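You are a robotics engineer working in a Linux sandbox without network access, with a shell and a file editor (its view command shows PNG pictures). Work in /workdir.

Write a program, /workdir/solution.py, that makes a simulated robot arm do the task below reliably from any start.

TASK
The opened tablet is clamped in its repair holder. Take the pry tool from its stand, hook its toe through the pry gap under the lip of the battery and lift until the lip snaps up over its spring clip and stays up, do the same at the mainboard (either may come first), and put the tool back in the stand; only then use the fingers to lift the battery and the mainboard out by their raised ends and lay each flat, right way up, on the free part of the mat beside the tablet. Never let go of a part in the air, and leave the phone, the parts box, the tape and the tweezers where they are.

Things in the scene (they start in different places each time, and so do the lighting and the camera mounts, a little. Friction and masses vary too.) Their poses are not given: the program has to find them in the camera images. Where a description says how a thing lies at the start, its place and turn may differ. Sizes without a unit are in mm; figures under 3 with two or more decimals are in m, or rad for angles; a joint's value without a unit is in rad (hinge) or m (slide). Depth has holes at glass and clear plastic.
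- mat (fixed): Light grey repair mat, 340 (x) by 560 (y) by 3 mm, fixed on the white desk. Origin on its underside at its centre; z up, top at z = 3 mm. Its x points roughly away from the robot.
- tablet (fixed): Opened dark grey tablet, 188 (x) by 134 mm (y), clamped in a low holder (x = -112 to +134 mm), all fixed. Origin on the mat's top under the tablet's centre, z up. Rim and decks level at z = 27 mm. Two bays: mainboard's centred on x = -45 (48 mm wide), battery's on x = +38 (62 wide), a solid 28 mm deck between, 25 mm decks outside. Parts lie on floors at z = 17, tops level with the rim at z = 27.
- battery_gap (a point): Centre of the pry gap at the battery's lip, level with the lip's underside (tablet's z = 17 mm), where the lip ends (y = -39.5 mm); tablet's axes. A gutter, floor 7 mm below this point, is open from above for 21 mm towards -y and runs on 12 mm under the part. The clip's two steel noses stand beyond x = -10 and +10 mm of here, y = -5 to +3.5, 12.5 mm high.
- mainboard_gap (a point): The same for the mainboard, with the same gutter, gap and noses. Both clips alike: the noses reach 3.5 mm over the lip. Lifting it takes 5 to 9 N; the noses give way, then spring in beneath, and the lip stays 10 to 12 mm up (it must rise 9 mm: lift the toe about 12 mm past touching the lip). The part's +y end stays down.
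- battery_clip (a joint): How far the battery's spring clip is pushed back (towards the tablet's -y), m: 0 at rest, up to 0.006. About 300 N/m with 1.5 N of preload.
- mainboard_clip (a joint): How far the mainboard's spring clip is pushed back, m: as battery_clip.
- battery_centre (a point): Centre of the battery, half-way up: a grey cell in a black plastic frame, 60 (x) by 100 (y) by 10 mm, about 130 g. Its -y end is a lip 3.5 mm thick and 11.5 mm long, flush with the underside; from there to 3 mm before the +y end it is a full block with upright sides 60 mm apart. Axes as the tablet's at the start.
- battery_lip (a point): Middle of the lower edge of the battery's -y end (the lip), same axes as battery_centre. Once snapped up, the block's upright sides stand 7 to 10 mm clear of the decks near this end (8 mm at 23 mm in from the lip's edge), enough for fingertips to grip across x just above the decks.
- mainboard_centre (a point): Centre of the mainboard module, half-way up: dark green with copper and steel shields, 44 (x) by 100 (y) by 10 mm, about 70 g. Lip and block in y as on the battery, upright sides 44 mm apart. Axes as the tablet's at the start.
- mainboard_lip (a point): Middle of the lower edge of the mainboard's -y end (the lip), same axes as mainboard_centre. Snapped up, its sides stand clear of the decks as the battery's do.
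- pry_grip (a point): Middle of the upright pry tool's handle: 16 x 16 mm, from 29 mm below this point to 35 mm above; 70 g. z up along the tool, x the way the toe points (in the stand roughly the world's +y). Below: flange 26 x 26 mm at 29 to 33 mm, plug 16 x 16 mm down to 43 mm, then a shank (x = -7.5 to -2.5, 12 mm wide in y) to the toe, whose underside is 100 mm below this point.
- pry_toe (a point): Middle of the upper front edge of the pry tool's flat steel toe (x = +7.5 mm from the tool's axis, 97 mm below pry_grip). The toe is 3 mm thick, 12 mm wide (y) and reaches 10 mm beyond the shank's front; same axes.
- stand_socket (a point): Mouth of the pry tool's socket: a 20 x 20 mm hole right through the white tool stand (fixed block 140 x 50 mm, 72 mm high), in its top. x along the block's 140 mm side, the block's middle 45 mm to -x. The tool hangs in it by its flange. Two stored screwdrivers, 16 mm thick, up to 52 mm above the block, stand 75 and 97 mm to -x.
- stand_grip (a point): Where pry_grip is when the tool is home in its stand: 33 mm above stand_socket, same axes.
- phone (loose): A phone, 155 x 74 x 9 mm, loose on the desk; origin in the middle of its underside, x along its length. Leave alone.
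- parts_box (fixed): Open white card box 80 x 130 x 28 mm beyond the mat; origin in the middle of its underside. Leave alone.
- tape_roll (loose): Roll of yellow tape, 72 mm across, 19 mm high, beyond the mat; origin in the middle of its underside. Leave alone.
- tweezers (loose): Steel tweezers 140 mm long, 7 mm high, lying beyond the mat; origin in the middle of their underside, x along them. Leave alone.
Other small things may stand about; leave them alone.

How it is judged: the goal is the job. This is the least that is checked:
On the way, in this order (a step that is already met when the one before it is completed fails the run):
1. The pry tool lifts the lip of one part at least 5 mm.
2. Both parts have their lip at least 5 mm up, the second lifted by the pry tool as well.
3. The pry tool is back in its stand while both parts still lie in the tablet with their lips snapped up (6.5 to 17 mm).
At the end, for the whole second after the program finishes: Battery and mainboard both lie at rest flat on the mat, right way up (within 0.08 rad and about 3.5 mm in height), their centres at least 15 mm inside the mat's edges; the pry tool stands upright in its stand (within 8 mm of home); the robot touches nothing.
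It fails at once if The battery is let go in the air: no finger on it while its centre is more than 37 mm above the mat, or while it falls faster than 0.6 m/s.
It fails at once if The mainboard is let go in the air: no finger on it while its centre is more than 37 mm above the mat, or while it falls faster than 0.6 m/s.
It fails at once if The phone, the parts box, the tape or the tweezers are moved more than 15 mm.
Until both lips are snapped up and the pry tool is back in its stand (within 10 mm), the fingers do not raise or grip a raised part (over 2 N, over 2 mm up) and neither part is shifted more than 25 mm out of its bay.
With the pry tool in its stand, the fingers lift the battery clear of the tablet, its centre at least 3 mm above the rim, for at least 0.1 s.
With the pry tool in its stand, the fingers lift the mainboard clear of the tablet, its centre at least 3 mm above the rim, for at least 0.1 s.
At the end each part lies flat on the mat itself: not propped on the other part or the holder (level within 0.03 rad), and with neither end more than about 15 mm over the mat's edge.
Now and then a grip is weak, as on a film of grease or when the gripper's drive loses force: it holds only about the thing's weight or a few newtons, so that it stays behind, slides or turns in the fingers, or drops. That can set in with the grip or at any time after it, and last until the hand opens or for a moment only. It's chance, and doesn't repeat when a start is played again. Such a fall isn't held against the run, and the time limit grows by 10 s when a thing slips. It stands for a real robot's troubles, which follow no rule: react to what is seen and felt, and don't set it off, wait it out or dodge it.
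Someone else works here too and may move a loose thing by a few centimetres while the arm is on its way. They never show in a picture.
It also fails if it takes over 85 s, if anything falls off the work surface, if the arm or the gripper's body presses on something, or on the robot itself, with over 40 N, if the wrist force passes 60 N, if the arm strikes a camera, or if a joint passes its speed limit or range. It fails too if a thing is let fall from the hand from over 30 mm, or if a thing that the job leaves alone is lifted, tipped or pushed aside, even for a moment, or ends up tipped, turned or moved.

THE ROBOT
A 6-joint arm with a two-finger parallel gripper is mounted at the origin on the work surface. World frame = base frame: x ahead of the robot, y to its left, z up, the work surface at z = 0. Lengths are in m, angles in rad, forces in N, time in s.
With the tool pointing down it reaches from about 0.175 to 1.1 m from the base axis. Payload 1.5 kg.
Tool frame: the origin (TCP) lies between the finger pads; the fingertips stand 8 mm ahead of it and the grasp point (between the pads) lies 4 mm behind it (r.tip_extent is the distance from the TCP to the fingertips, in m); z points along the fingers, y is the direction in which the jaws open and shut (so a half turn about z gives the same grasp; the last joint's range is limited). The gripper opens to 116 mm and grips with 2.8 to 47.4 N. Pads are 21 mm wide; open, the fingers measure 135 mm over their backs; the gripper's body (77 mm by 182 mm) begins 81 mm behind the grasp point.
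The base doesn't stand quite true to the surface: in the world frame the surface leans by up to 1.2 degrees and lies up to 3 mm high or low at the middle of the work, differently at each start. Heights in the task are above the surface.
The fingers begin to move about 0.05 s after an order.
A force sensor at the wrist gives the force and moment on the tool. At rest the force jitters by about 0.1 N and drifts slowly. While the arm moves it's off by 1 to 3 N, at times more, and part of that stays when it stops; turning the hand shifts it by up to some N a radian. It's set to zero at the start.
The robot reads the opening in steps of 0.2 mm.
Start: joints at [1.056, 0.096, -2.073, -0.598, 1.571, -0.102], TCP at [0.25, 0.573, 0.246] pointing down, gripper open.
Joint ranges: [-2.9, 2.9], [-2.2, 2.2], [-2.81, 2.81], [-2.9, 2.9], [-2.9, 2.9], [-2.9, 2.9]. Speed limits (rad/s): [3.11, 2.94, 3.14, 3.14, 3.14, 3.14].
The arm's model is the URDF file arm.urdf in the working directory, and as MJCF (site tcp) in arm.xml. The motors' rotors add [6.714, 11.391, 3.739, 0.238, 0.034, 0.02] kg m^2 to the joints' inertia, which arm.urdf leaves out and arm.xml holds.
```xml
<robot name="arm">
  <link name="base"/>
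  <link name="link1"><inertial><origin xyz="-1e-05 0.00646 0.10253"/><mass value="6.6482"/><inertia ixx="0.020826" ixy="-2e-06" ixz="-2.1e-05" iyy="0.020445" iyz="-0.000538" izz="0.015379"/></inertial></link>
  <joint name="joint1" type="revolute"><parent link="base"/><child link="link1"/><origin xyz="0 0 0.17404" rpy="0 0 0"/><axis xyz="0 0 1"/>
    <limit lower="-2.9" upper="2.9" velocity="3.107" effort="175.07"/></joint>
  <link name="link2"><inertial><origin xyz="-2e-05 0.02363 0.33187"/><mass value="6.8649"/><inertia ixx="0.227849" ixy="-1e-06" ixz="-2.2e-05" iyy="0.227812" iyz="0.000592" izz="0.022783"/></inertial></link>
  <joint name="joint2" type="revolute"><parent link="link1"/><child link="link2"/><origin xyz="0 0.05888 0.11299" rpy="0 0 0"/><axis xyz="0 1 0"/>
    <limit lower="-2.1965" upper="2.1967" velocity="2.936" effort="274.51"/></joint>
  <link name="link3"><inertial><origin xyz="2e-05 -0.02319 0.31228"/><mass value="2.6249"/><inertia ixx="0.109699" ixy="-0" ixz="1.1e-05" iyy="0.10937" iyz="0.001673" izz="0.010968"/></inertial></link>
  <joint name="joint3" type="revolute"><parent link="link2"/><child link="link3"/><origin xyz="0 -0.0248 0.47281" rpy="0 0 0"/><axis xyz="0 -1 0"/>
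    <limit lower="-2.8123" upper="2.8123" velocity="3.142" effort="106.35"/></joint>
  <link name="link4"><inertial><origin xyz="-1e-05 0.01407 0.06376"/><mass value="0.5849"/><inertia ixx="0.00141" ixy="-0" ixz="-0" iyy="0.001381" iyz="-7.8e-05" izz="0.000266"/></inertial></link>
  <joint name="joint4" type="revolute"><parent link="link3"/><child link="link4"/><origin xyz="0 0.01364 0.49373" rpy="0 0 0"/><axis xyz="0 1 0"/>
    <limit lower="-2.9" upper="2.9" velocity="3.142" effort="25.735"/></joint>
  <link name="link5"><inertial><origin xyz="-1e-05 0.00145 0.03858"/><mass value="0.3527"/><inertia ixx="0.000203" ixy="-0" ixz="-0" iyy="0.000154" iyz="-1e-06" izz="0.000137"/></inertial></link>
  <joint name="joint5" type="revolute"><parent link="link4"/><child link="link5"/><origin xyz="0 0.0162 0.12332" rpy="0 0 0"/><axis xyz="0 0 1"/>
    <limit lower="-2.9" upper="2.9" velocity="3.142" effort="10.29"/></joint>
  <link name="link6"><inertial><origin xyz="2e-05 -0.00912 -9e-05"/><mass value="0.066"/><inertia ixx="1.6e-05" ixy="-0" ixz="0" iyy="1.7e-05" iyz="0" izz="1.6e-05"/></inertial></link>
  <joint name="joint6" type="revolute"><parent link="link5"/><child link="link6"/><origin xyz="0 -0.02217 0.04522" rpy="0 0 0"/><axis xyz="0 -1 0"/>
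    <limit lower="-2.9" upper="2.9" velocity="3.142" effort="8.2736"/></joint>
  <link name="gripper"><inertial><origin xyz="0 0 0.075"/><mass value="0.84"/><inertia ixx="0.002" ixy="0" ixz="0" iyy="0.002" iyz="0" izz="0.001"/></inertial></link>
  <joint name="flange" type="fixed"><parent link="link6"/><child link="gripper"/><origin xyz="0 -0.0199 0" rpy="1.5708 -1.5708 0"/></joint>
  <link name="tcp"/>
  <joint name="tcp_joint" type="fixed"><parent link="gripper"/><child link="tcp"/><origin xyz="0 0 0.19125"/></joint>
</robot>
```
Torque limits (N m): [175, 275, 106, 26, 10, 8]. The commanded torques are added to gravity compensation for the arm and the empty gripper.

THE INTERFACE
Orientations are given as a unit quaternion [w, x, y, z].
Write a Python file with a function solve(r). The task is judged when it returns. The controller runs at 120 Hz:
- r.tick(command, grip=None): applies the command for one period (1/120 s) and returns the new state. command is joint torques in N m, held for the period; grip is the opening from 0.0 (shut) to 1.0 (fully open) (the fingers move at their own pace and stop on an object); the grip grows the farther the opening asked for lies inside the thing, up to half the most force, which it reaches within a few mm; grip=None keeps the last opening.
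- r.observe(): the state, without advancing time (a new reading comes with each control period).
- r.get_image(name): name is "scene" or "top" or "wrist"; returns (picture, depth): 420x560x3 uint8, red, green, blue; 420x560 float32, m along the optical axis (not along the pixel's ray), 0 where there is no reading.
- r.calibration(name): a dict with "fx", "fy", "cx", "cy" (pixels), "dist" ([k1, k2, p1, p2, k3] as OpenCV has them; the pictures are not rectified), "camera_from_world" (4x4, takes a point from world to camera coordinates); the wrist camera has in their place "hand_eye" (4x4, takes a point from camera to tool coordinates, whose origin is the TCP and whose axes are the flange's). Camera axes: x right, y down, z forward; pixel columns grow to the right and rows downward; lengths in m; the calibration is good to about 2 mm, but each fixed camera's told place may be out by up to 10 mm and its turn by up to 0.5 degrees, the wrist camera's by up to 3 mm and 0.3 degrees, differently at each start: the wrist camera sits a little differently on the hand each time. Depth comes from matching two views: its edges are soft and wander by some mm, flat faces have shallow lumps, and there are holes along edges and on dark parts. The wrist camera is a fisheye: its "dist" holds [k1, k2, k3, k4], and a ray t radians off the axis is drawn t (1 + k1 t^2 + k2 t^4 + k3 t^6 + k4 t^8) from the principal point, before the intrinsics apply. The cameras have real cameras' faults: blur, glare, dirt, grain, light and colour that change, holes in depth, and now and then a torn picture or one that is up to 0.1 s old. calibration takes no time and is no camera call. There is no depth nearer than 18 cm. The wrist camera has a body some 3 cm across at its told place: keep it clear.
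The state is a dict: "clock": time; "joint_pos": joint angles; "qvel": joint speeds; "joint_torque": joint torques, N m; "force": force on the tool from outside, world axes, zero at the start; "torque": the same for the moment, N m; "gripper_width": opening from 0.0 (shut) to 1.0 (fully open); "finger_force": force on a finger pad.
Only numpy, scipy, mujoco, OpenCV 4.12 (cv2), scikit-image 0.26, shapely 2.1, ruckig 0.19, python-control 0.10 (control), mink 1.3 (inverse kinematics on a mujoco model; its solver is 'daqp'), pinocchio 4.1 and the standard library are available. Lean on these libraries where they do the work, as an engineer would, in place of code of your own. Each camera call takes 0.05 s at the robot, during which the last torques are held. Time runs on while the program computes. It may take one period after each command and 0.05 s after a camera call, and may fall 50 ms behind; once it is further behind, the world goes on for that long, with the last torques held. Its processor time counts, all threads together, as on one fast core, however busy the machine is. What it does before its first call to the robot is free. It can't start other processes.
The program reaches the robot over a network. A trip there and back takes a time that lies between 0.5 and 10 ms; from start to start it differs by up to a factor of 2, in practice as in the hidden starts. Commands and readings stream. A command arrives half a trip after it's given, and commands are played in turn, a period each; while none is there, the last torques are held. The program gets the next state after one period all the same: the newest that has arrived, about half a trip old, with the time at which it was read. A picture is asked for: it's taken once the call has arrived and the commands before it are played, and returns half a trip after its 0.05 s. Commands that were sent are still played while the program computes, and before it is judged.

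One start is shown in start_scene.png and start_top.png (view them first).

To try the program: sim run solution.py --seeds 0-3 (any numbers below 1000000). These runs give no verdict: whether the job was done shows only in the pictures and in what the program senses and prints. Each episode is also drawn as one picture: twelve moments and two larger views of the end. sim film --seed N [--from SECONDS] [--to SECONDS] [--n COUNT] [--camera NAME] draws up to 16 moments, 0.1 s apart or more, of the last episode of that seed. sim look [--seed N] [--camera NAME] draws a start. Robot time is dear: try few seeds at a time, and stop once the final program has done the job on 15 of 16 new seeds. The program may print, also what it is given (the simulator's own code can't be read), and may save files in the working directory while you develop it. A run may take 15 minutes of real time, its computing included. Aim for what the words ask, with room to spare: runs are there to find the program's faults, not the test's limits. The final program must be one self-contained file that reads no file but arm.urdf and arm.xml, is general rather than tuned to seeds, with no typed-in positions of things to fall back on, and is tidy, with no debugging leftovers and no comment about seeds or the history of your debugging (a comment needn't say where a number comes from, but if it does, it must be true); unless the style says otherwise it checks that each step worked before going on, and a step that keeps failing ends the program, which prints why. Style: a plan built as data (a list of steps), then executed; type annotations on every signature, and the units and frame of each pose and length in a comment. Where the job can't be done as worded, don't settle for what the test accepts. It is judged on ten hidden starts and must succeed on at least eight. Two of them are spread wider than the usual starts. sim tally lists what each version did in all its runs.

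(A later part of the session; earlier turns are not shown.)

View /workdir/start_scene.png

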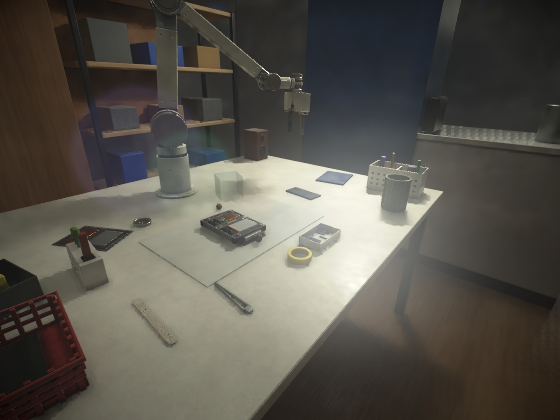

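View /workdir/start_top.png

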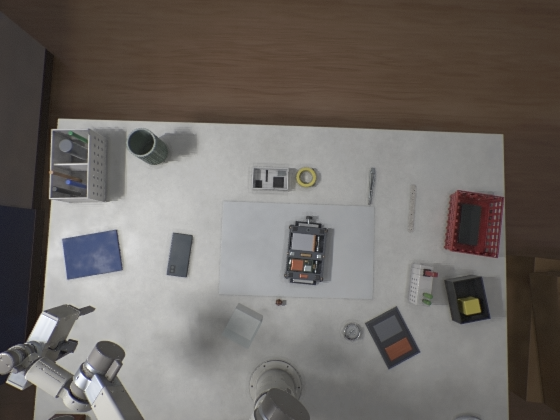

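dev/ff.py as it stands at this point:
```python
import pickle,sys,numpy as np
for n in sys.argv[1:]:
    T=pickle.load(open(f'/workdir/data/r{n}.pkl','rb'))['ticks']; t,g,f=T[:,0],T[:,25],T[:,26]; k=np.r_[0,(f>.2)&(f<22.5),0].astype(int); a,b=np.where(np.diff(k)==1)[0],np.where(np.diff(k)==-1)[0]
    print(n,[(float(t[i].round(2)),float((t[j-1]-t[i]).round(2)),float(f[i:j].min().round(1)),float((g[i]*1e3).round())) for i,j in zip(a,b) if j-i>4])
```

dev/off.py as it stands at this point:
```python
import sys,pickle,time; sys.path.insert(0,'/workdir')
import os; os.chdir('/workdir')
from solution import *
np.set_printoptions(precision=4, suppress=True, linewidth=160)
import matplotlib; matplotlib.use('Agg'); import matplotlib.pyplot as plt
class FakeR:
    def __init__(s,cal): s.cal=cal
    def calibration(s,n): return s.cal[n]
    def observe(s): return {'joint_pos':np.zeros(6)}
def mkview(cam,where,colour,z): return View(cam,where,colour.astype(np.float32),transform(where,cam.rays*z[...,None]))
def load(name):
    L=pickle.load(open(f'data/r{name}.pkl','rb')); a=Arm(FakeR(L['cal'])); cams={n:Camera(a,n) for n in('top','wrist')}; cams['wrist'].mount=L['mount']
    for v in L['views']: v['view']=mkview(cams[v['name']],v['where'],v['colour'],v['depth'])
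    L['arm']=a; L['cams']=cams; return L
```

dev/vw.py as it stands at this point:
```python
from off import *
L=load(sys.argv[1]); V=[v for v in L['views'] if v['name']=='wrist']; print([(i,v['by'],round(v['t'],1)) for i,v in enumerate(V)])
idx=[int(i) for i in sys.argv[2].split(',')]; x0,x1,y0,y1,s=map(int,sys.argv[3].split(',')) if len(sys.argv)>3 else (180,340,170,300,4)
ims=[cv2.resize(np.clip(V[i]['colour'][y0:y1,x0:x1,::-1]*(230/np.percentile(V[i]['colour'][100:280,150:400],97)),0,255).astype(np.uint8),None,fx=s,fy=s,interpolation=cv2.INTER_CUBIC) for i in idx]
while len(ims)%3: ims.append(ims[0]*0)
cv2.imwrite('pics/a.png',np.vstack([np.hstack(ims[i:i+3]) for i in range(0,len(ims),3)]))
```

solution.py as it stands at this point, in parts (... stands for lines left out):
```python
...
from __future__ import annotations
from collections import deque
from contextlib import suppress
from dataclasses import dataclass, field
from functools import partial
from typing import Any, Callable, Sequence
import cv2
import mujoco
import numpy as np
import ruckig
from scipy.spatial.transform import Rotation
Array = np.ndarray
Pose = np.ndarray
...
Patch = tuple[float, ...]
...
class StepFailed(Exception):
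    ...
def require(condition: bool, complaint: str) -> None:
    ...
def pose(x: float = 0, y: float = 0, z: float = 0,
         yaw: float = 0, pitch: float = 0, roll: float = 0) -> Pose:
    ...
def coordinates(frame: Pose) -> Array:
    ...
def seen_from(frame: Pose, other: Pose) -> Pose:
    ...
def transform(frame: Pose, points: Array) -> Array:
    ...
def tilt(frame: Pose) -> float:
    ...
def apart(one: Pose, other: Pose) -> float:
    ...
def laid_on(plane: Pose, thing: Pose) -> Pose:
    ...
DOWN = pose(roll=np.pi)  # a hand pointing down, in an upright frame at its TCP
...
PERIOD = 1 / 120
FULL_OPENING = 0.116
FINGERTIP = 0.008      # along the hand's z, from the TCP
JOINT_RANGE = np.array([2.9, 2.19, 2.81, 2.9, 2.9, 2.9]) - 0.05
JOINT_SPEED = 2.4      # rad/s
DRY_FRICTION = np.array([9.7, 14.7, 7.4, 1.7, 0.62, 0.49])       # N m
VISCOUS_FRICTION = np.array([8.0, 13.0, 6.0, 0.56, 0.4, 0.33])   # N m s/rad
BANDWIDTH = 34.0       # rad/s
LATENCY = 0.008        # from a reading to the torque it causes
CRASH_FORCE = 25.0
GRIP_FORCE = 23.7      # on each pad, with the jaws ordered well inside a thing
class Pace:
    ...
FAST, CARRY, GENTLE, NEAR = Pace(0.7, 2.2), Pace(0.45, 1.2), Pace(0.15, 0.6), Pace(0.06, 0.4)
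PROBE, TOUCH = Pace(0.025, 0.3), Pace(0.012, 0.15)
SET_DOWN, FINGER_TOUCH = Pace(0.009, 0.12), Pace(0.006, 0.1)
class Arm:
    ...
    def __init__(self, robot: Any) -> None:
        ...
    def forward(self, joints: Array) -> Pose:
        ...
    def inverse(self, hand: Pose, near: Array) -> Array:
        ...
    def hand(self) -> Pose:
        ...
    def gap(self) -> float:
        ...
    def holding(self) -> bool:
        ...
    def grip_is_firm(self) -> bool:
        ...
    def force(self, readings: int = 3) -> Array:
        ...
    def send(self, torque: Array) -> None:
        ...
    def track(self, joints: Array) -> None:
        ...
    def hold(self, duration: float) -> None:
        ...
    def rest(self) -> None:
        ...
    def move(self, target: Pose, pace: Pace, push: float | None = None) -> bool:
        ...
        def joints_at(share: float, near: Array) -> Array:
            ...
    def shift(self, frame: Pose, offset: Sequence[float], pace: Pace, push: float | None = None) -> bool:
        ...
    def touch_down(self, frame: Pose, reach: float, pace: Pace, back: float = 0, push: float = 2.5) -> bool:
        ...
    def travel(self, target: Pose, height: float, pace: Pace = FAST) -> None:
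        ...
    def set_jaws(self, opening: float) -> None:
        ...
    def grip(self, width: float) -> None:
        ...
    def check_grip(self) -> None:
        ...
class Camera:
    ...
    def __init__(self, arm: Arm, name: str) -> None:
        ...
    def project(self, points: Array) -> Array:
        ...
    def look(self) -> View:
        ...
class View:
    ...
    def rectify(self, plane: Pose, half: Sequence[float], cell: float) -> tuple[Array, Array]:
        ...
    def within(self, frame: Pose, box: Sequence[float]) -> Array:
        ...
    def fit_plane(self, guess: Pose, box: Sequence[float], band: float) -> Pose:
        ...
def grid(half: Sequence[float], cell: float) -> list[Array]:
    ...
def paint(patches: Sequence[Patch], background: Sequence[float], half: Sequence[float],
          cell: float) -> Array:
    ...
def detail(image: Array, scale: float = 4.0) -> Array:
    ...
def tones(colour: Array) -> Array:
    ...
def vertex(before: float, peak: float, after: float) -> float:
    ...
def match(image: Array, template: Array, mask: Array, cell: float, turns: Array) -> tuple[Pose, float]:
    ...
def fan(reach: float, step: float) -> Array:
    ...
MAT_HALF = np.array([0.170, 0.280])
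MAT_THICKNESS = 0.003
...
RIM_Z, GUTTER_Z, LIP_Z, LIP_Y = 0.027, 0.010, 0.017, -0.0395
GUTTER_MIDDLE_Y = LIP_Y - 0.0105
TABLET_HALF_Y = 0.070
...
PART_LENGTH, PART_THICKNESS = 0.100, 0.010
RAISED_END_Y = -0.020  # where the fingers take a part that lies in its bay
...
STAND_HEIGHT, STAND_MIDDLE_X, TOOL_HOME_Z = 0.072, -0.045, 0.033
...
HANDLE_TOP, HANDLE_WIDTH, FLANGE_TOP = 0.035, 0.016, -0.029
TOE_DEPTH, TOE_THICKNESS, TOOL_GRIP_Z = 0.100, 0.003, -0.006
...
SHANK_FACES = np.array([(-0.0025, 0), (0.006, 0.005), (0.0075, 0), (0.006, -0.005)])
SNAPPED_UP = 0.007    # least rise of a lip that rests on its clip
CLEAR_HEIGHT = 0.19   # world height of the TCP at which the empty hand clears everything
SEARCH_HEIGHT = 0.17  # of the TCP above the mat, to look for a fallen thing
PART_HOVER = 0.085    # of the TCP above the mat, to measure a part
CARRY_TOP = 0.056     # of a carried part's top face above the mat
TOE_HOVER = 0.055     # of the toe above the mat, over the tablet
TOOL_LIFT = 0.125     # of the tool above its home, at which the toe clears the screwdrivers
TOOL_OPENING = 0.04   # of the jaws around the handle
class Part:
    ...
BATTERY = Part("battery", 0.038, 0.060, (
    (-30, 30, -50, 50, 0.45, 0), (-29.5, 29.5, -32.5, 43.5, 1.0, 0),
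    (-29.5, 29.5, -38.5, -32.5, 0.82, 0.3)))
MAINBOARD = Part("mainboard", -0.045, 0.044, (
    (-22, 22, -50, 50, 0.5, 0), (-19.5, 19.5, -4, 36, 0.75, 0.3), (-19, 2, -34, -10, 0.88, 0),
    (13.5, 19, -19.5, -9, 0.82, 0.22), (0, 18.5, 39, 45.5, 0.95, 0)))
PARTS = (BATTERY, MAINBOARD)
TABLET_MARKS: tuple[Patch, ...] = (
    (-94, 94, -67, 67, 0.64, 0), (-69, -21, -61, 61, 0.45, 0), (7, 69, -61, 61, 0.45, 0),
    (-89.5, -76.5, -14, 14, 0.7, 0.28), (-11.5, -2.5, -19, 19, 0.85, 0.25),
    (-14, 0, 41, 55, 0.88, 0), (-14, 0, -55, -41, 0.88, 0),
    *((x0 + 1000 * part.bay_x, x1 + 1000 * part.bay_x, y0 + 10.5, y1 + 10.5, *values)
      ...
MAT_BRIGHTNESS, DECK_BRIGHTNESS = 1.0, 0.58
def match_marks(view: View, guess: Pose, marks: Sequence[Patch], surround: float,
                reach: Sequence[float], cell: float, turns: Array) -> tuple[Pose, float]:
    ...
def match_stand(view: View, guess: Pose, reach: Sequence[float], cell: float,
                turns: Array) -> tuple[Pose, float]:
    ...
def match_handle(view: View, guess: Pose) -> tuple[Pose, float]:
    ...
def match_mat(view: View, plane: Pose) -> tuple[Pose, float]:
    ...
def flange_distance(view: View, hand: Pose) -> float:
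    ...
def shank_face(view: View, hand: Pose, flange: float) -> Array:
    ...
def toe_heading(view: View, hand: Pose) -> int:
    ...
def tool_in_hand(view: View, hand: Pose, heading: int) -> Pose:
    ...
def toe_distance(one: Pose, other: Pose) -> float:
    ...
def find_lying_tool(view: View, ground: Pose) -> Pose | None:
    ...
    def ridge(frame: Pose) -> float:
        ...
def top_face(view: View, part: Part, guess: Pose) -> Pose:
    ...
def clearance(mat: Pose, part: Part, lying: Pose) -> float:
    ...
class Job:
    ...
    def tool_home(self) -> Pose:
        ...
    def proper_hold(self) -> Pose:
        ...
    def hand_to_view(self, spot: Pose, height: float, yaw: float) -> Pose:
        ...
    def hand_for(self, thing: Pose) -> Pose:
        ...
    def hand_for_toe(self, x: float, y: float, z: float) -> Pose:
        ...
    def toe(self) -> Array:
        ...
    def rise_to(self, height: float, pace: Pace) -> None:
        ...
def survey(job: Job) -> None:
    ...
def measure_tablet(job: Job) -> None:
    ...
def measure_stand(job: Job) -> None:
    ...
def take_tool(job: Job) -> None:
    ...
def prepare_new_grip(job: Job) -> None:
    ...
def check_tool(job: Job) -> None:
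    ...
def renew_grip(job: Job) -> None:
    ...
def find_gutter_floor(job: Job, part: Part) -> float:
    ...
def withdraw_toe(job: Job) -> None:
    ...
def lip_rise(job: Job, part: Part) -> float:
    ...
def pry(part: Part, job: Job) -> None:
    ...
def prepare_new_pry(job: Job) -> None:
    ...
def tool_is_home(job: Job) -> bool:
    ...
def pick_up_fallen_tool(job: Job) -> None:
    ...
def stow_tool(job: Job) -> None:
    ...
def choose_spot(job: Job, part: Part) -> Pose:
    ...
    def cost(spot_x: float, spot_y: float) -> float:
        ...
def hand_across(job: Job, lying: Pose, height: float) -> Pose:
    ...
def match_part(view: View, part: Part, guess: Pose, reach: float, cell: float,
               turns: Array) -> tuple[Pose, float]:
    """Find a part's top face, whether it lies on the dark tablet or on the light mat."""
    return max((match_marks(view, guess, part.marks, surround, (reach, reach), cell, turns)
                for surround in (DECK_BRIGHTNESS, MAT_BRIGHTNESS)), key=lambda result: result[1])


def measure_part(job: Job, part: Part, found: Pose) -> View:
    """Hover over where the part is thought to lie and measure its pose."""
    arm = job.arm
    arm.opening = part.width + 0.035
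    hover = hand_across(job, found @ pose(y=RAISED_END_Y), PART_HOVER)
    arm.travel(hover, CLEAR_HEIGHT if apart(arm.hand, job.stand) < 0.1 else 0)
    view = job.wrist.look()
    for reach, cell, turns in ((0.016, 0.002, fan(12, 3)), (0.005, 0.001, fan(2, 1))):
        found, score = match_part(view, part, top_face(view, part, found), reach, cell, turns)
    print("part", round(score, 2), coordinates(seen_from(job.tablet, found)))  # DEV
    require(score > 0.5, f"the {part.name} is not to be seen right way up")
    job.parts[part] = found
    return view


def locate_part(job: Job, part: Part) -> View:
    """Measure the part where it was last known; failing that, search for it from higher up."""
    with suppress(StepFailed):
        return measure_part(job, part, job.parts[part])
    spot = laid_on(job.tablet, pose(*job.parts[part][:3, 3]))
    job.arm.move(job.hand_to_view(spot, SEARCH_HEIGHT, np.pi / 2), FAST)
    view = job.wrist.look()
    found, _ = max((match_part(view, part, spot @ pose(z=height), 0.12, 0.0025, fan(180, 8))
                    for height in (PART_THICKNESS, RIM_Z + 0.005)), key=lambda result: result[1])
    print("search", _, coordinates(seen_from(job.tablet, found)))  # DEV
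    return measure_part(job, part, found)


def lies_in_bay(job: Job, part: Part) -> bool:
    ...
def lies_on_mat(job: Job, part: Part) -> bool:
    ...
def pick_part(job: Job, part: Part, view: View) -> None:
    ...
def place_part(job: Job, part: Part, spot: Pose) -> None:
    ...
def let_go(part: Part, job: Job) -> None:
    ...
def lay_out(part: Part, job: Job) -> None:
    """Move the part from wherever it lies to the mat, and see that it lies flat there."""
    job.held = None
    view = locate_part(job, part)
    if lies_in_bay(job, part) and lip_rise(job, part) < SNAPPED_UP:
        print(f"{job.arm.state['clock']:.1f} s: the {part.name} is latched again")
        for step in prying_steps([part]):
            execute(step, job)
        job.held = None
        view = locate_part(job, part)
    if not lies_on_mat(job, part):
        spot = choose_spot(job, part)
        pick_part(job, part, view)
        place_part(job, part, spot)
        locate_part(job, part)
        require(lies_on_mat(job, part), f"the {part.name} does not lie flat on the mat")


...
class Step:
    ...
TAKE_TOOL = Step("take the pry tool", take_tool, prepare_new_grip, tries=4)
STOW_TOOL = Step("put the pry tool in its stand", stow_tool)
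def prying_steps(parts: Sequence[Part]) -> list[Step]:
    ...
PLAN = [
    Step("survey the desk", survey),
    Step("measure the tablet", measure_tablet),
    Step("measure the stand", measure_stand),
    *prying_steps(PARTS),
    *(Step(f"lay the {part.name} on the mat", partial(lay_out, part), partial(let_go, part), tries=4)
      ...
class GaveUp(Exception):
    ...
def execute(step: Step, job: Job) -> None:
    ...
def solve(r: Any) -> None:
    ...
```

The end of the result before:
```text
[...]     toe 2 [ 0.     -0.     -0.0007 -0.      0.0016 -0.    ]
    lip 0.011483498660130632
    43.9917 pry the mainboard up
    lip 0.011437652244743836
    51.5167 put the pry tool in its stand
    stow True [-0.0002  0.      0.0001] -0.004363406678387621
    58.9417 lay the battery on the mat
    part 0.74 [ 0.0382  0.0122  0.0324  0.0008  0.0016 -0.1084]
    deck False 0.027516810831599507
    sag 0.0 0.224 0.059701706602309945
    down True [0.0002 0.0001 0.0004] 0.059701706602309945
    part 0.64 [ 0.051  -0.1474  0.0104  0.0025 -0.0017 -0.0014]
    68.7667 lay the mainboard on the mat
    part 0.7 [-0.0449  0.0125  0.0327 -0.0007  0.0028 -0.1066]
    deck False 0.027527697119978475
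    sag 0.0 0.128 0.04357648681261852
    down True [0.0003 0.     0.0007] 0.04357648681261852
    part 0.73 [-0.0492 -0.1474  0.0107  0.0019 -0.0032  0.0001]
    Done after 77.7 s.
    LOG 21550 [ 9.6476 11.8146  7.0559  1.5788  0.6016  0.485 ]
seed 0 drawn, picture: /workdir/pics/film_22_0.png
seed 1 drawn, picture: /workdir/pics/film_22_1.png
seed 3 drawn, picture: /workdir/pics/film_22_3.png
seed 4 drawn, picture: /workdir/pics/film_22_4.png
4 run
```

```bash
cd /workdir; python dev/ff.py 20007 90429; cat > dev/t4.py <<'E'
from off import *
import glob
fig,ax=plt.subplots(3,3,figsize=(21,13)); ax=ax.ravel()
for k,f in enumerate(sorted(glob.glob('data/r*.pkl'))):
    L=load(f[6:-4]); J=L['job']; out=[]; seat=[]
    for v in L['views']:
        if v['name']!='wrist' or abs(v['gap']-.016)>.002 or tilt(v['hand']@DOWN)>.2: continue
        w=v['view']; p=w.within(v['hand'],(-.005,.016,-.0125,.0125,.014,.07)); a=p[abs(p[:,1])>.009,2]; fl=np.median(a[abs(a-np.percentile(a,30))<.003]); f0=flange_distance(w,v['hand'])
        if v['hand'][2,3]-J['stand'][2,3]<.04 and apart(v['hand'],J['stand'])<.02: seat.append((round(f0*1e3,1),round(fl*1e3,1),len(a)))
        else: out.append((len(a),len(w.within(v['hand'],(-.03,.04,-.009,.009,fl+.025,fl+.052))),round((fl-f0)*1e3,1)))
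    o=np.array(out); print(f,'min counts',o.min(0)[:2],abs(o[:,2]).max(),np.array(seat).tolist())
    j=Job(L['arm'],L['cams']['top'],L['cams']['wrist']); v=L['views'][0]['view']; j.top.look=lambda:v
    import io,contextlib
    with contextlib.redirect_stdout(io.StringIO()): survey(j)
    c,h=v.rectify(j.mat@pose(yaw=np.pi/2),(.36,.22),.001); ax[k].imshow(np.clip((c-.6*np.median(c))/(.6*np.median(c)),0,1),origin='lower',extent=[-360,360,-220,220]); ax[k].plot([-280,280,280,-280],[-170,-170,170,170],'r+',ms=25)
    last=L['views'][-1]['view']; first=[v for v in L['views'] if v['by'] in('locate_part','measure_part')]
    if first:
        r=[]
        for part in PARTS:
          for g,vv in ((J['tablet']@pose(part.bay_x,.0105,.027),last),(J['tablet']@pose(-part.bay_x,.0105,.03),first[0]['view'])):
            for reach, cell, turns in ((0.016, 0.002, fan(12, 3)), (0.005, 0.001, fan(2, 1))): g,s=match_part(vv,part,g,reach,cell,turns)
            r.append(round(s,2))
        print('   false',r)
plt.tight_layout(); plt.savefig('pics/a.png',dpi=80)
a=L['arm']
for z in (.01,.035,.1,.19):
    q=np.array([0,.2,-2.4,-1,1.57,0]); 
    for r in np.arange(.5,.1,-.005):
        try: q=a.inverse(pose(r,0,z)@DOWN,q)
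        except StepFailed: print(z,r,q); break
E
python dev/t4.py
```

View /workdir/pics/a.png

View /workdir/pics/film_22_0.png

```text
20007 [(32.04, 5.51, 17.2, 16.0), (70.2, 0.08, 1.1, 74.0), (79.24, 0.07, 2.5, 58.0)]
90429 [(41.72, 0.07, 0.3, 74.0), (42.34, 0.18, 0.2, 60.0), (42.6, 0.03, 0.2, 52.0), (46.69, 0.07, 1.1, 74.0), (76.7, 0.08, 0.6, 74.0), (86.05, 0.07, 1.9, 58.0), (88.22, 0.03, 0.8, 44.0)]
data/r10506.pkl min counts [40. 39.] 0.0 [[26.9, 23.8, 66.0]]
   false [0.24, 0.28, 0.33, 0.25]
data/r20007.pkl min counts [35. 11.] 0.0 [[25.6, 22.6, 59.0], [26.3, 23.0, 59.0]]
   false [0.27, 0.2, 0.28, 0.15]
data/r21550.pkl min counts [34. 38.] 0.0 [[27.2, 24.0, 56.0]]
   false [0.23, 0.2, 0.27, 0.15]
data/r29224.pkl min counts [24. 41.] 0.0 [[26.7, 23.4, 48.0]]
   false [0.19, 0.23, 0.3, 0.16]
data/r35542.pkl min counts [36. 37.] 0.0 [[26.3, 23.3, 61.0]]
   false [0.21, 0.23, 0.37, 0.16]
data/r35582.pkl min counts [23. 46.] 0.0 [[26.4, 22.6, 48.0]]
   false [0.27, 0.22, 0.24, 0.13]
data/r43889.pkl min counts [23. 36.] 0.0 [[26.7, 23.0, 57.0]]
   false [0.22, 0.18, 0.3, 0.1]
data/r65305.pkl min counts [43. 41.] 0.0 [[29.0, 25.7, 58.0]]
   false [0.21, 0.22, 0.34, 0.15]
data/r90429.pkl min counts [32. 43.] 0.0 [[25.5, 23.4, 60.0], [26.8, 23.3, 58.0]]
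   false [0.38, 0.28, 0.18, 0.19]
0.01 0.34999999999999987 [-0.181   0.319  -2.757  -1.5052  1.5708 -0.181 ]
0.035 0.35499999999999987 [-0.1785  0.1834 -2.7553 -1.3678  1.5708 -0.1785]
0.1 0.34999999999999987 [-0.181  -0.1682 -2.7556 -1.0167  1.5708 -0.181 ]
0.19 0.2949999999999998 [-0.2147 -0.7508 -2.7596 -0.438   1.5708 -0.2147]
```

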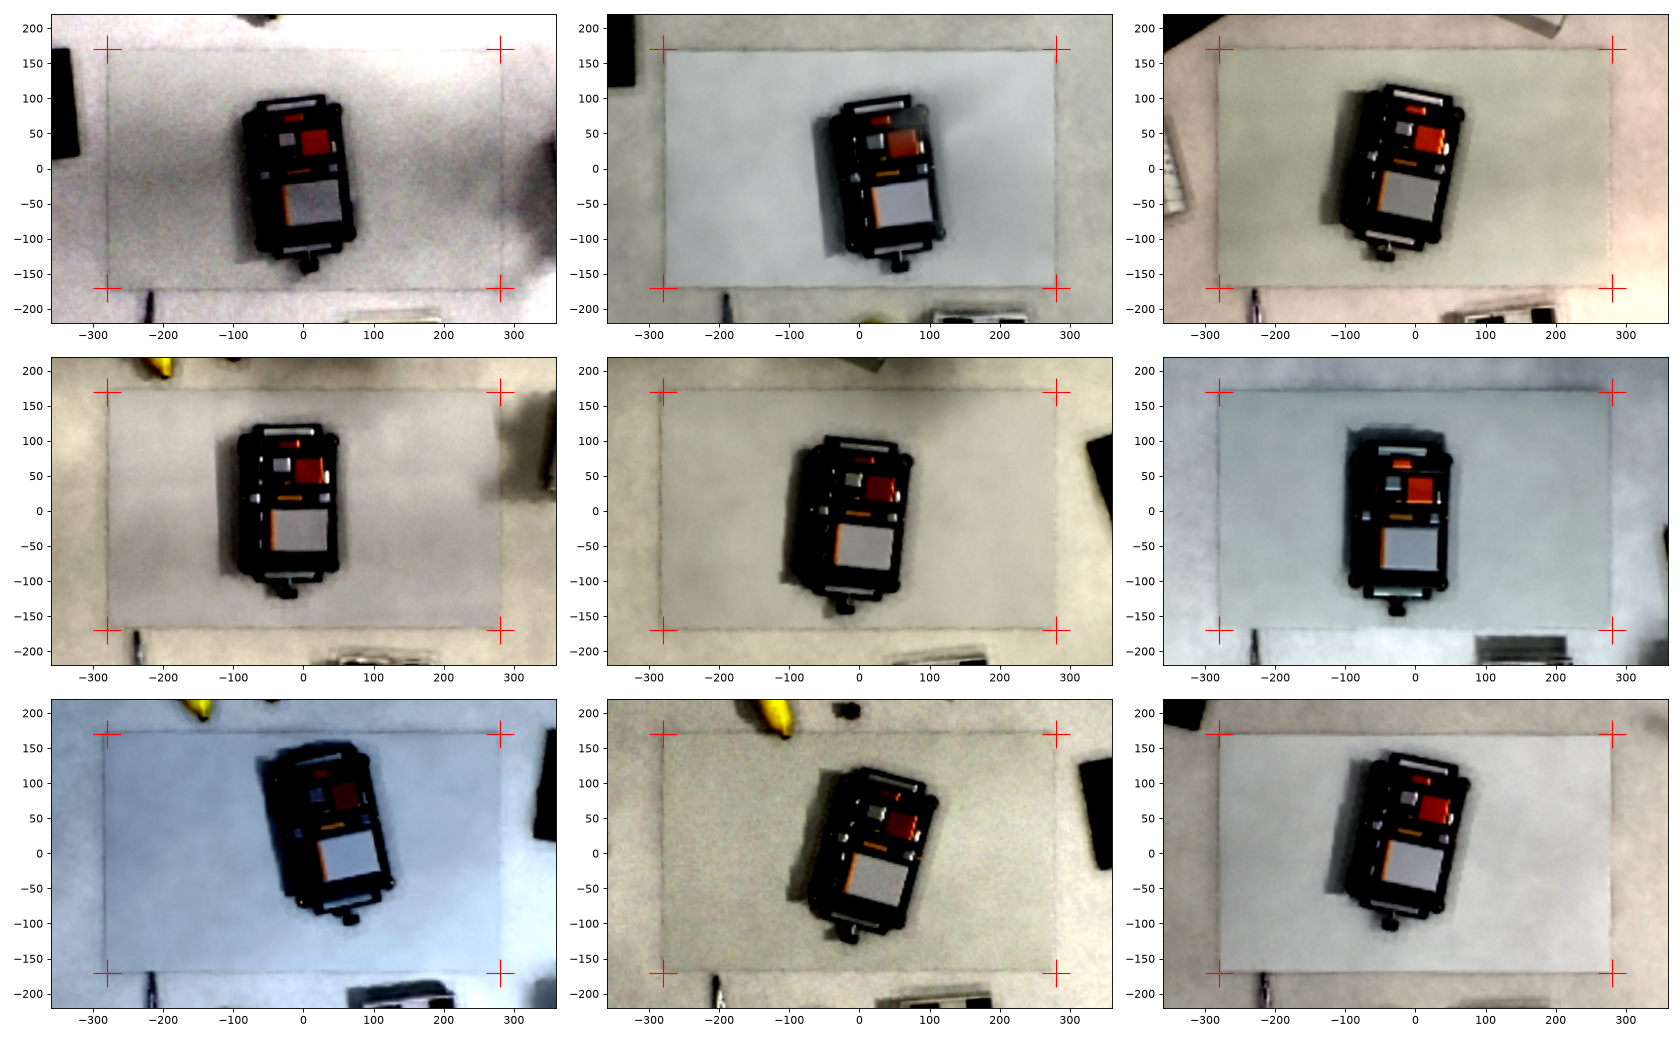

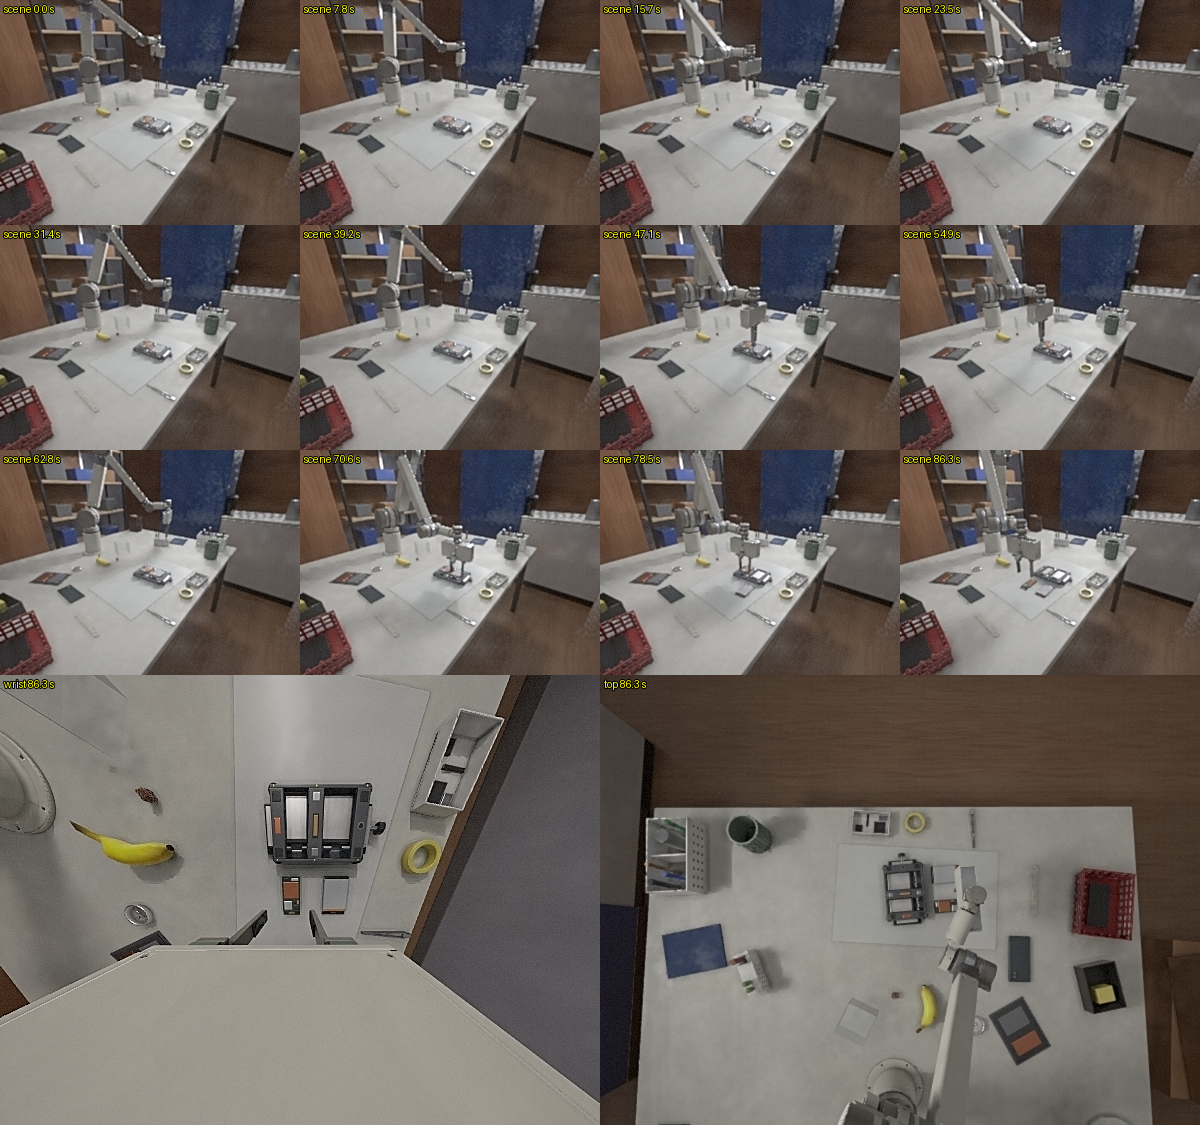

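```bash
cd /workdir; (seq 100 139 | xargs -P1 -I{} sim look --seed {} --camera top) | awk '{print $2}' > dev/looks.txt; cat > dev/t5.py <<'E'
from off import *
L=load('35582'); top=L['cams']['top']; R=[]; ims=[]
for f in open('dev/looks.txt').read().split():
    im=cv2.imread(f); ims.append(im[100:380,60:520]); v=mkview(top,top.mount,im[...,::-1],np.ones((420,560)))
    rim,s=match_marks(v,pose(.55,0,.033),TABLET_MARKS,1,(.3,.4),.0035,fan(48,4)); m,ms=match_mat(v,pose(*rim[:2,3],.005))
    R.append([*coordinates(rim)[[0,1,3]],s,*coordinates(m)[[0,1,3]],ms,*seen_from(m,rim)[:2,3]])
R=np.array(R); print(R.min(0),R.max(0),np.sort(R[:,0]),np.sort(R[:,7]),sep='\n')
cv2.imwrite('pics/a.png',cv2.resize(np.vstack([np.hstack(ims[i:i+5]) for i in range(0,40,5)]),None,fx=.8,fy=.8,interpolation=cv2.INTER_AREA))
E
python dev/t5.py
```

View /workdir/pics/a.png

```text
[ 0.4513 -0.1346 -0.3486  0.7352  0.435  -0.195  -0.0914  0.0936 -0.0275 -0.0549]
[0.6594 0.1447 0.222  0.8633 0.6411 0.1446 0.0281 0.2995 0.018  0.1499]
[0.4513 0.466  0.4696 0.4714 0.4738 0.4807 0.4809 0.4812 0.4881 0.4953 0.5025 0.5032 0.5046 0.5103 0.5112 0.518  0.5205 0.5245 0.5337 0.534  0.5345 0.5354
 0.5379 0.5404 0.5481 0.5497 0.5522 0.5568 0.5726 0.578  0.5929 0.5959 0.5968 0.6085 0.6171 0.6346 0.6357 0.6443 0.6462 0.6594]
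[0.0936 0.1253 0.1332 0.1342 0.1549 0.1558 0.1596 0.169  0.1739 0.1748 0.1762 0.1763 0.1767 0.1828 0.1839 0.19   0.1904 0.2003 0.2063 0.2072 0.2073 0.2136
 0.2136 0.2228 0.2305 0.236  0.2372 0.2411 0.2419 0.2429 0.2503 0.2514 0.2565 0.2603 0.2625 0.2642 0.2664 0.2823 0.2983 0.2995]
```

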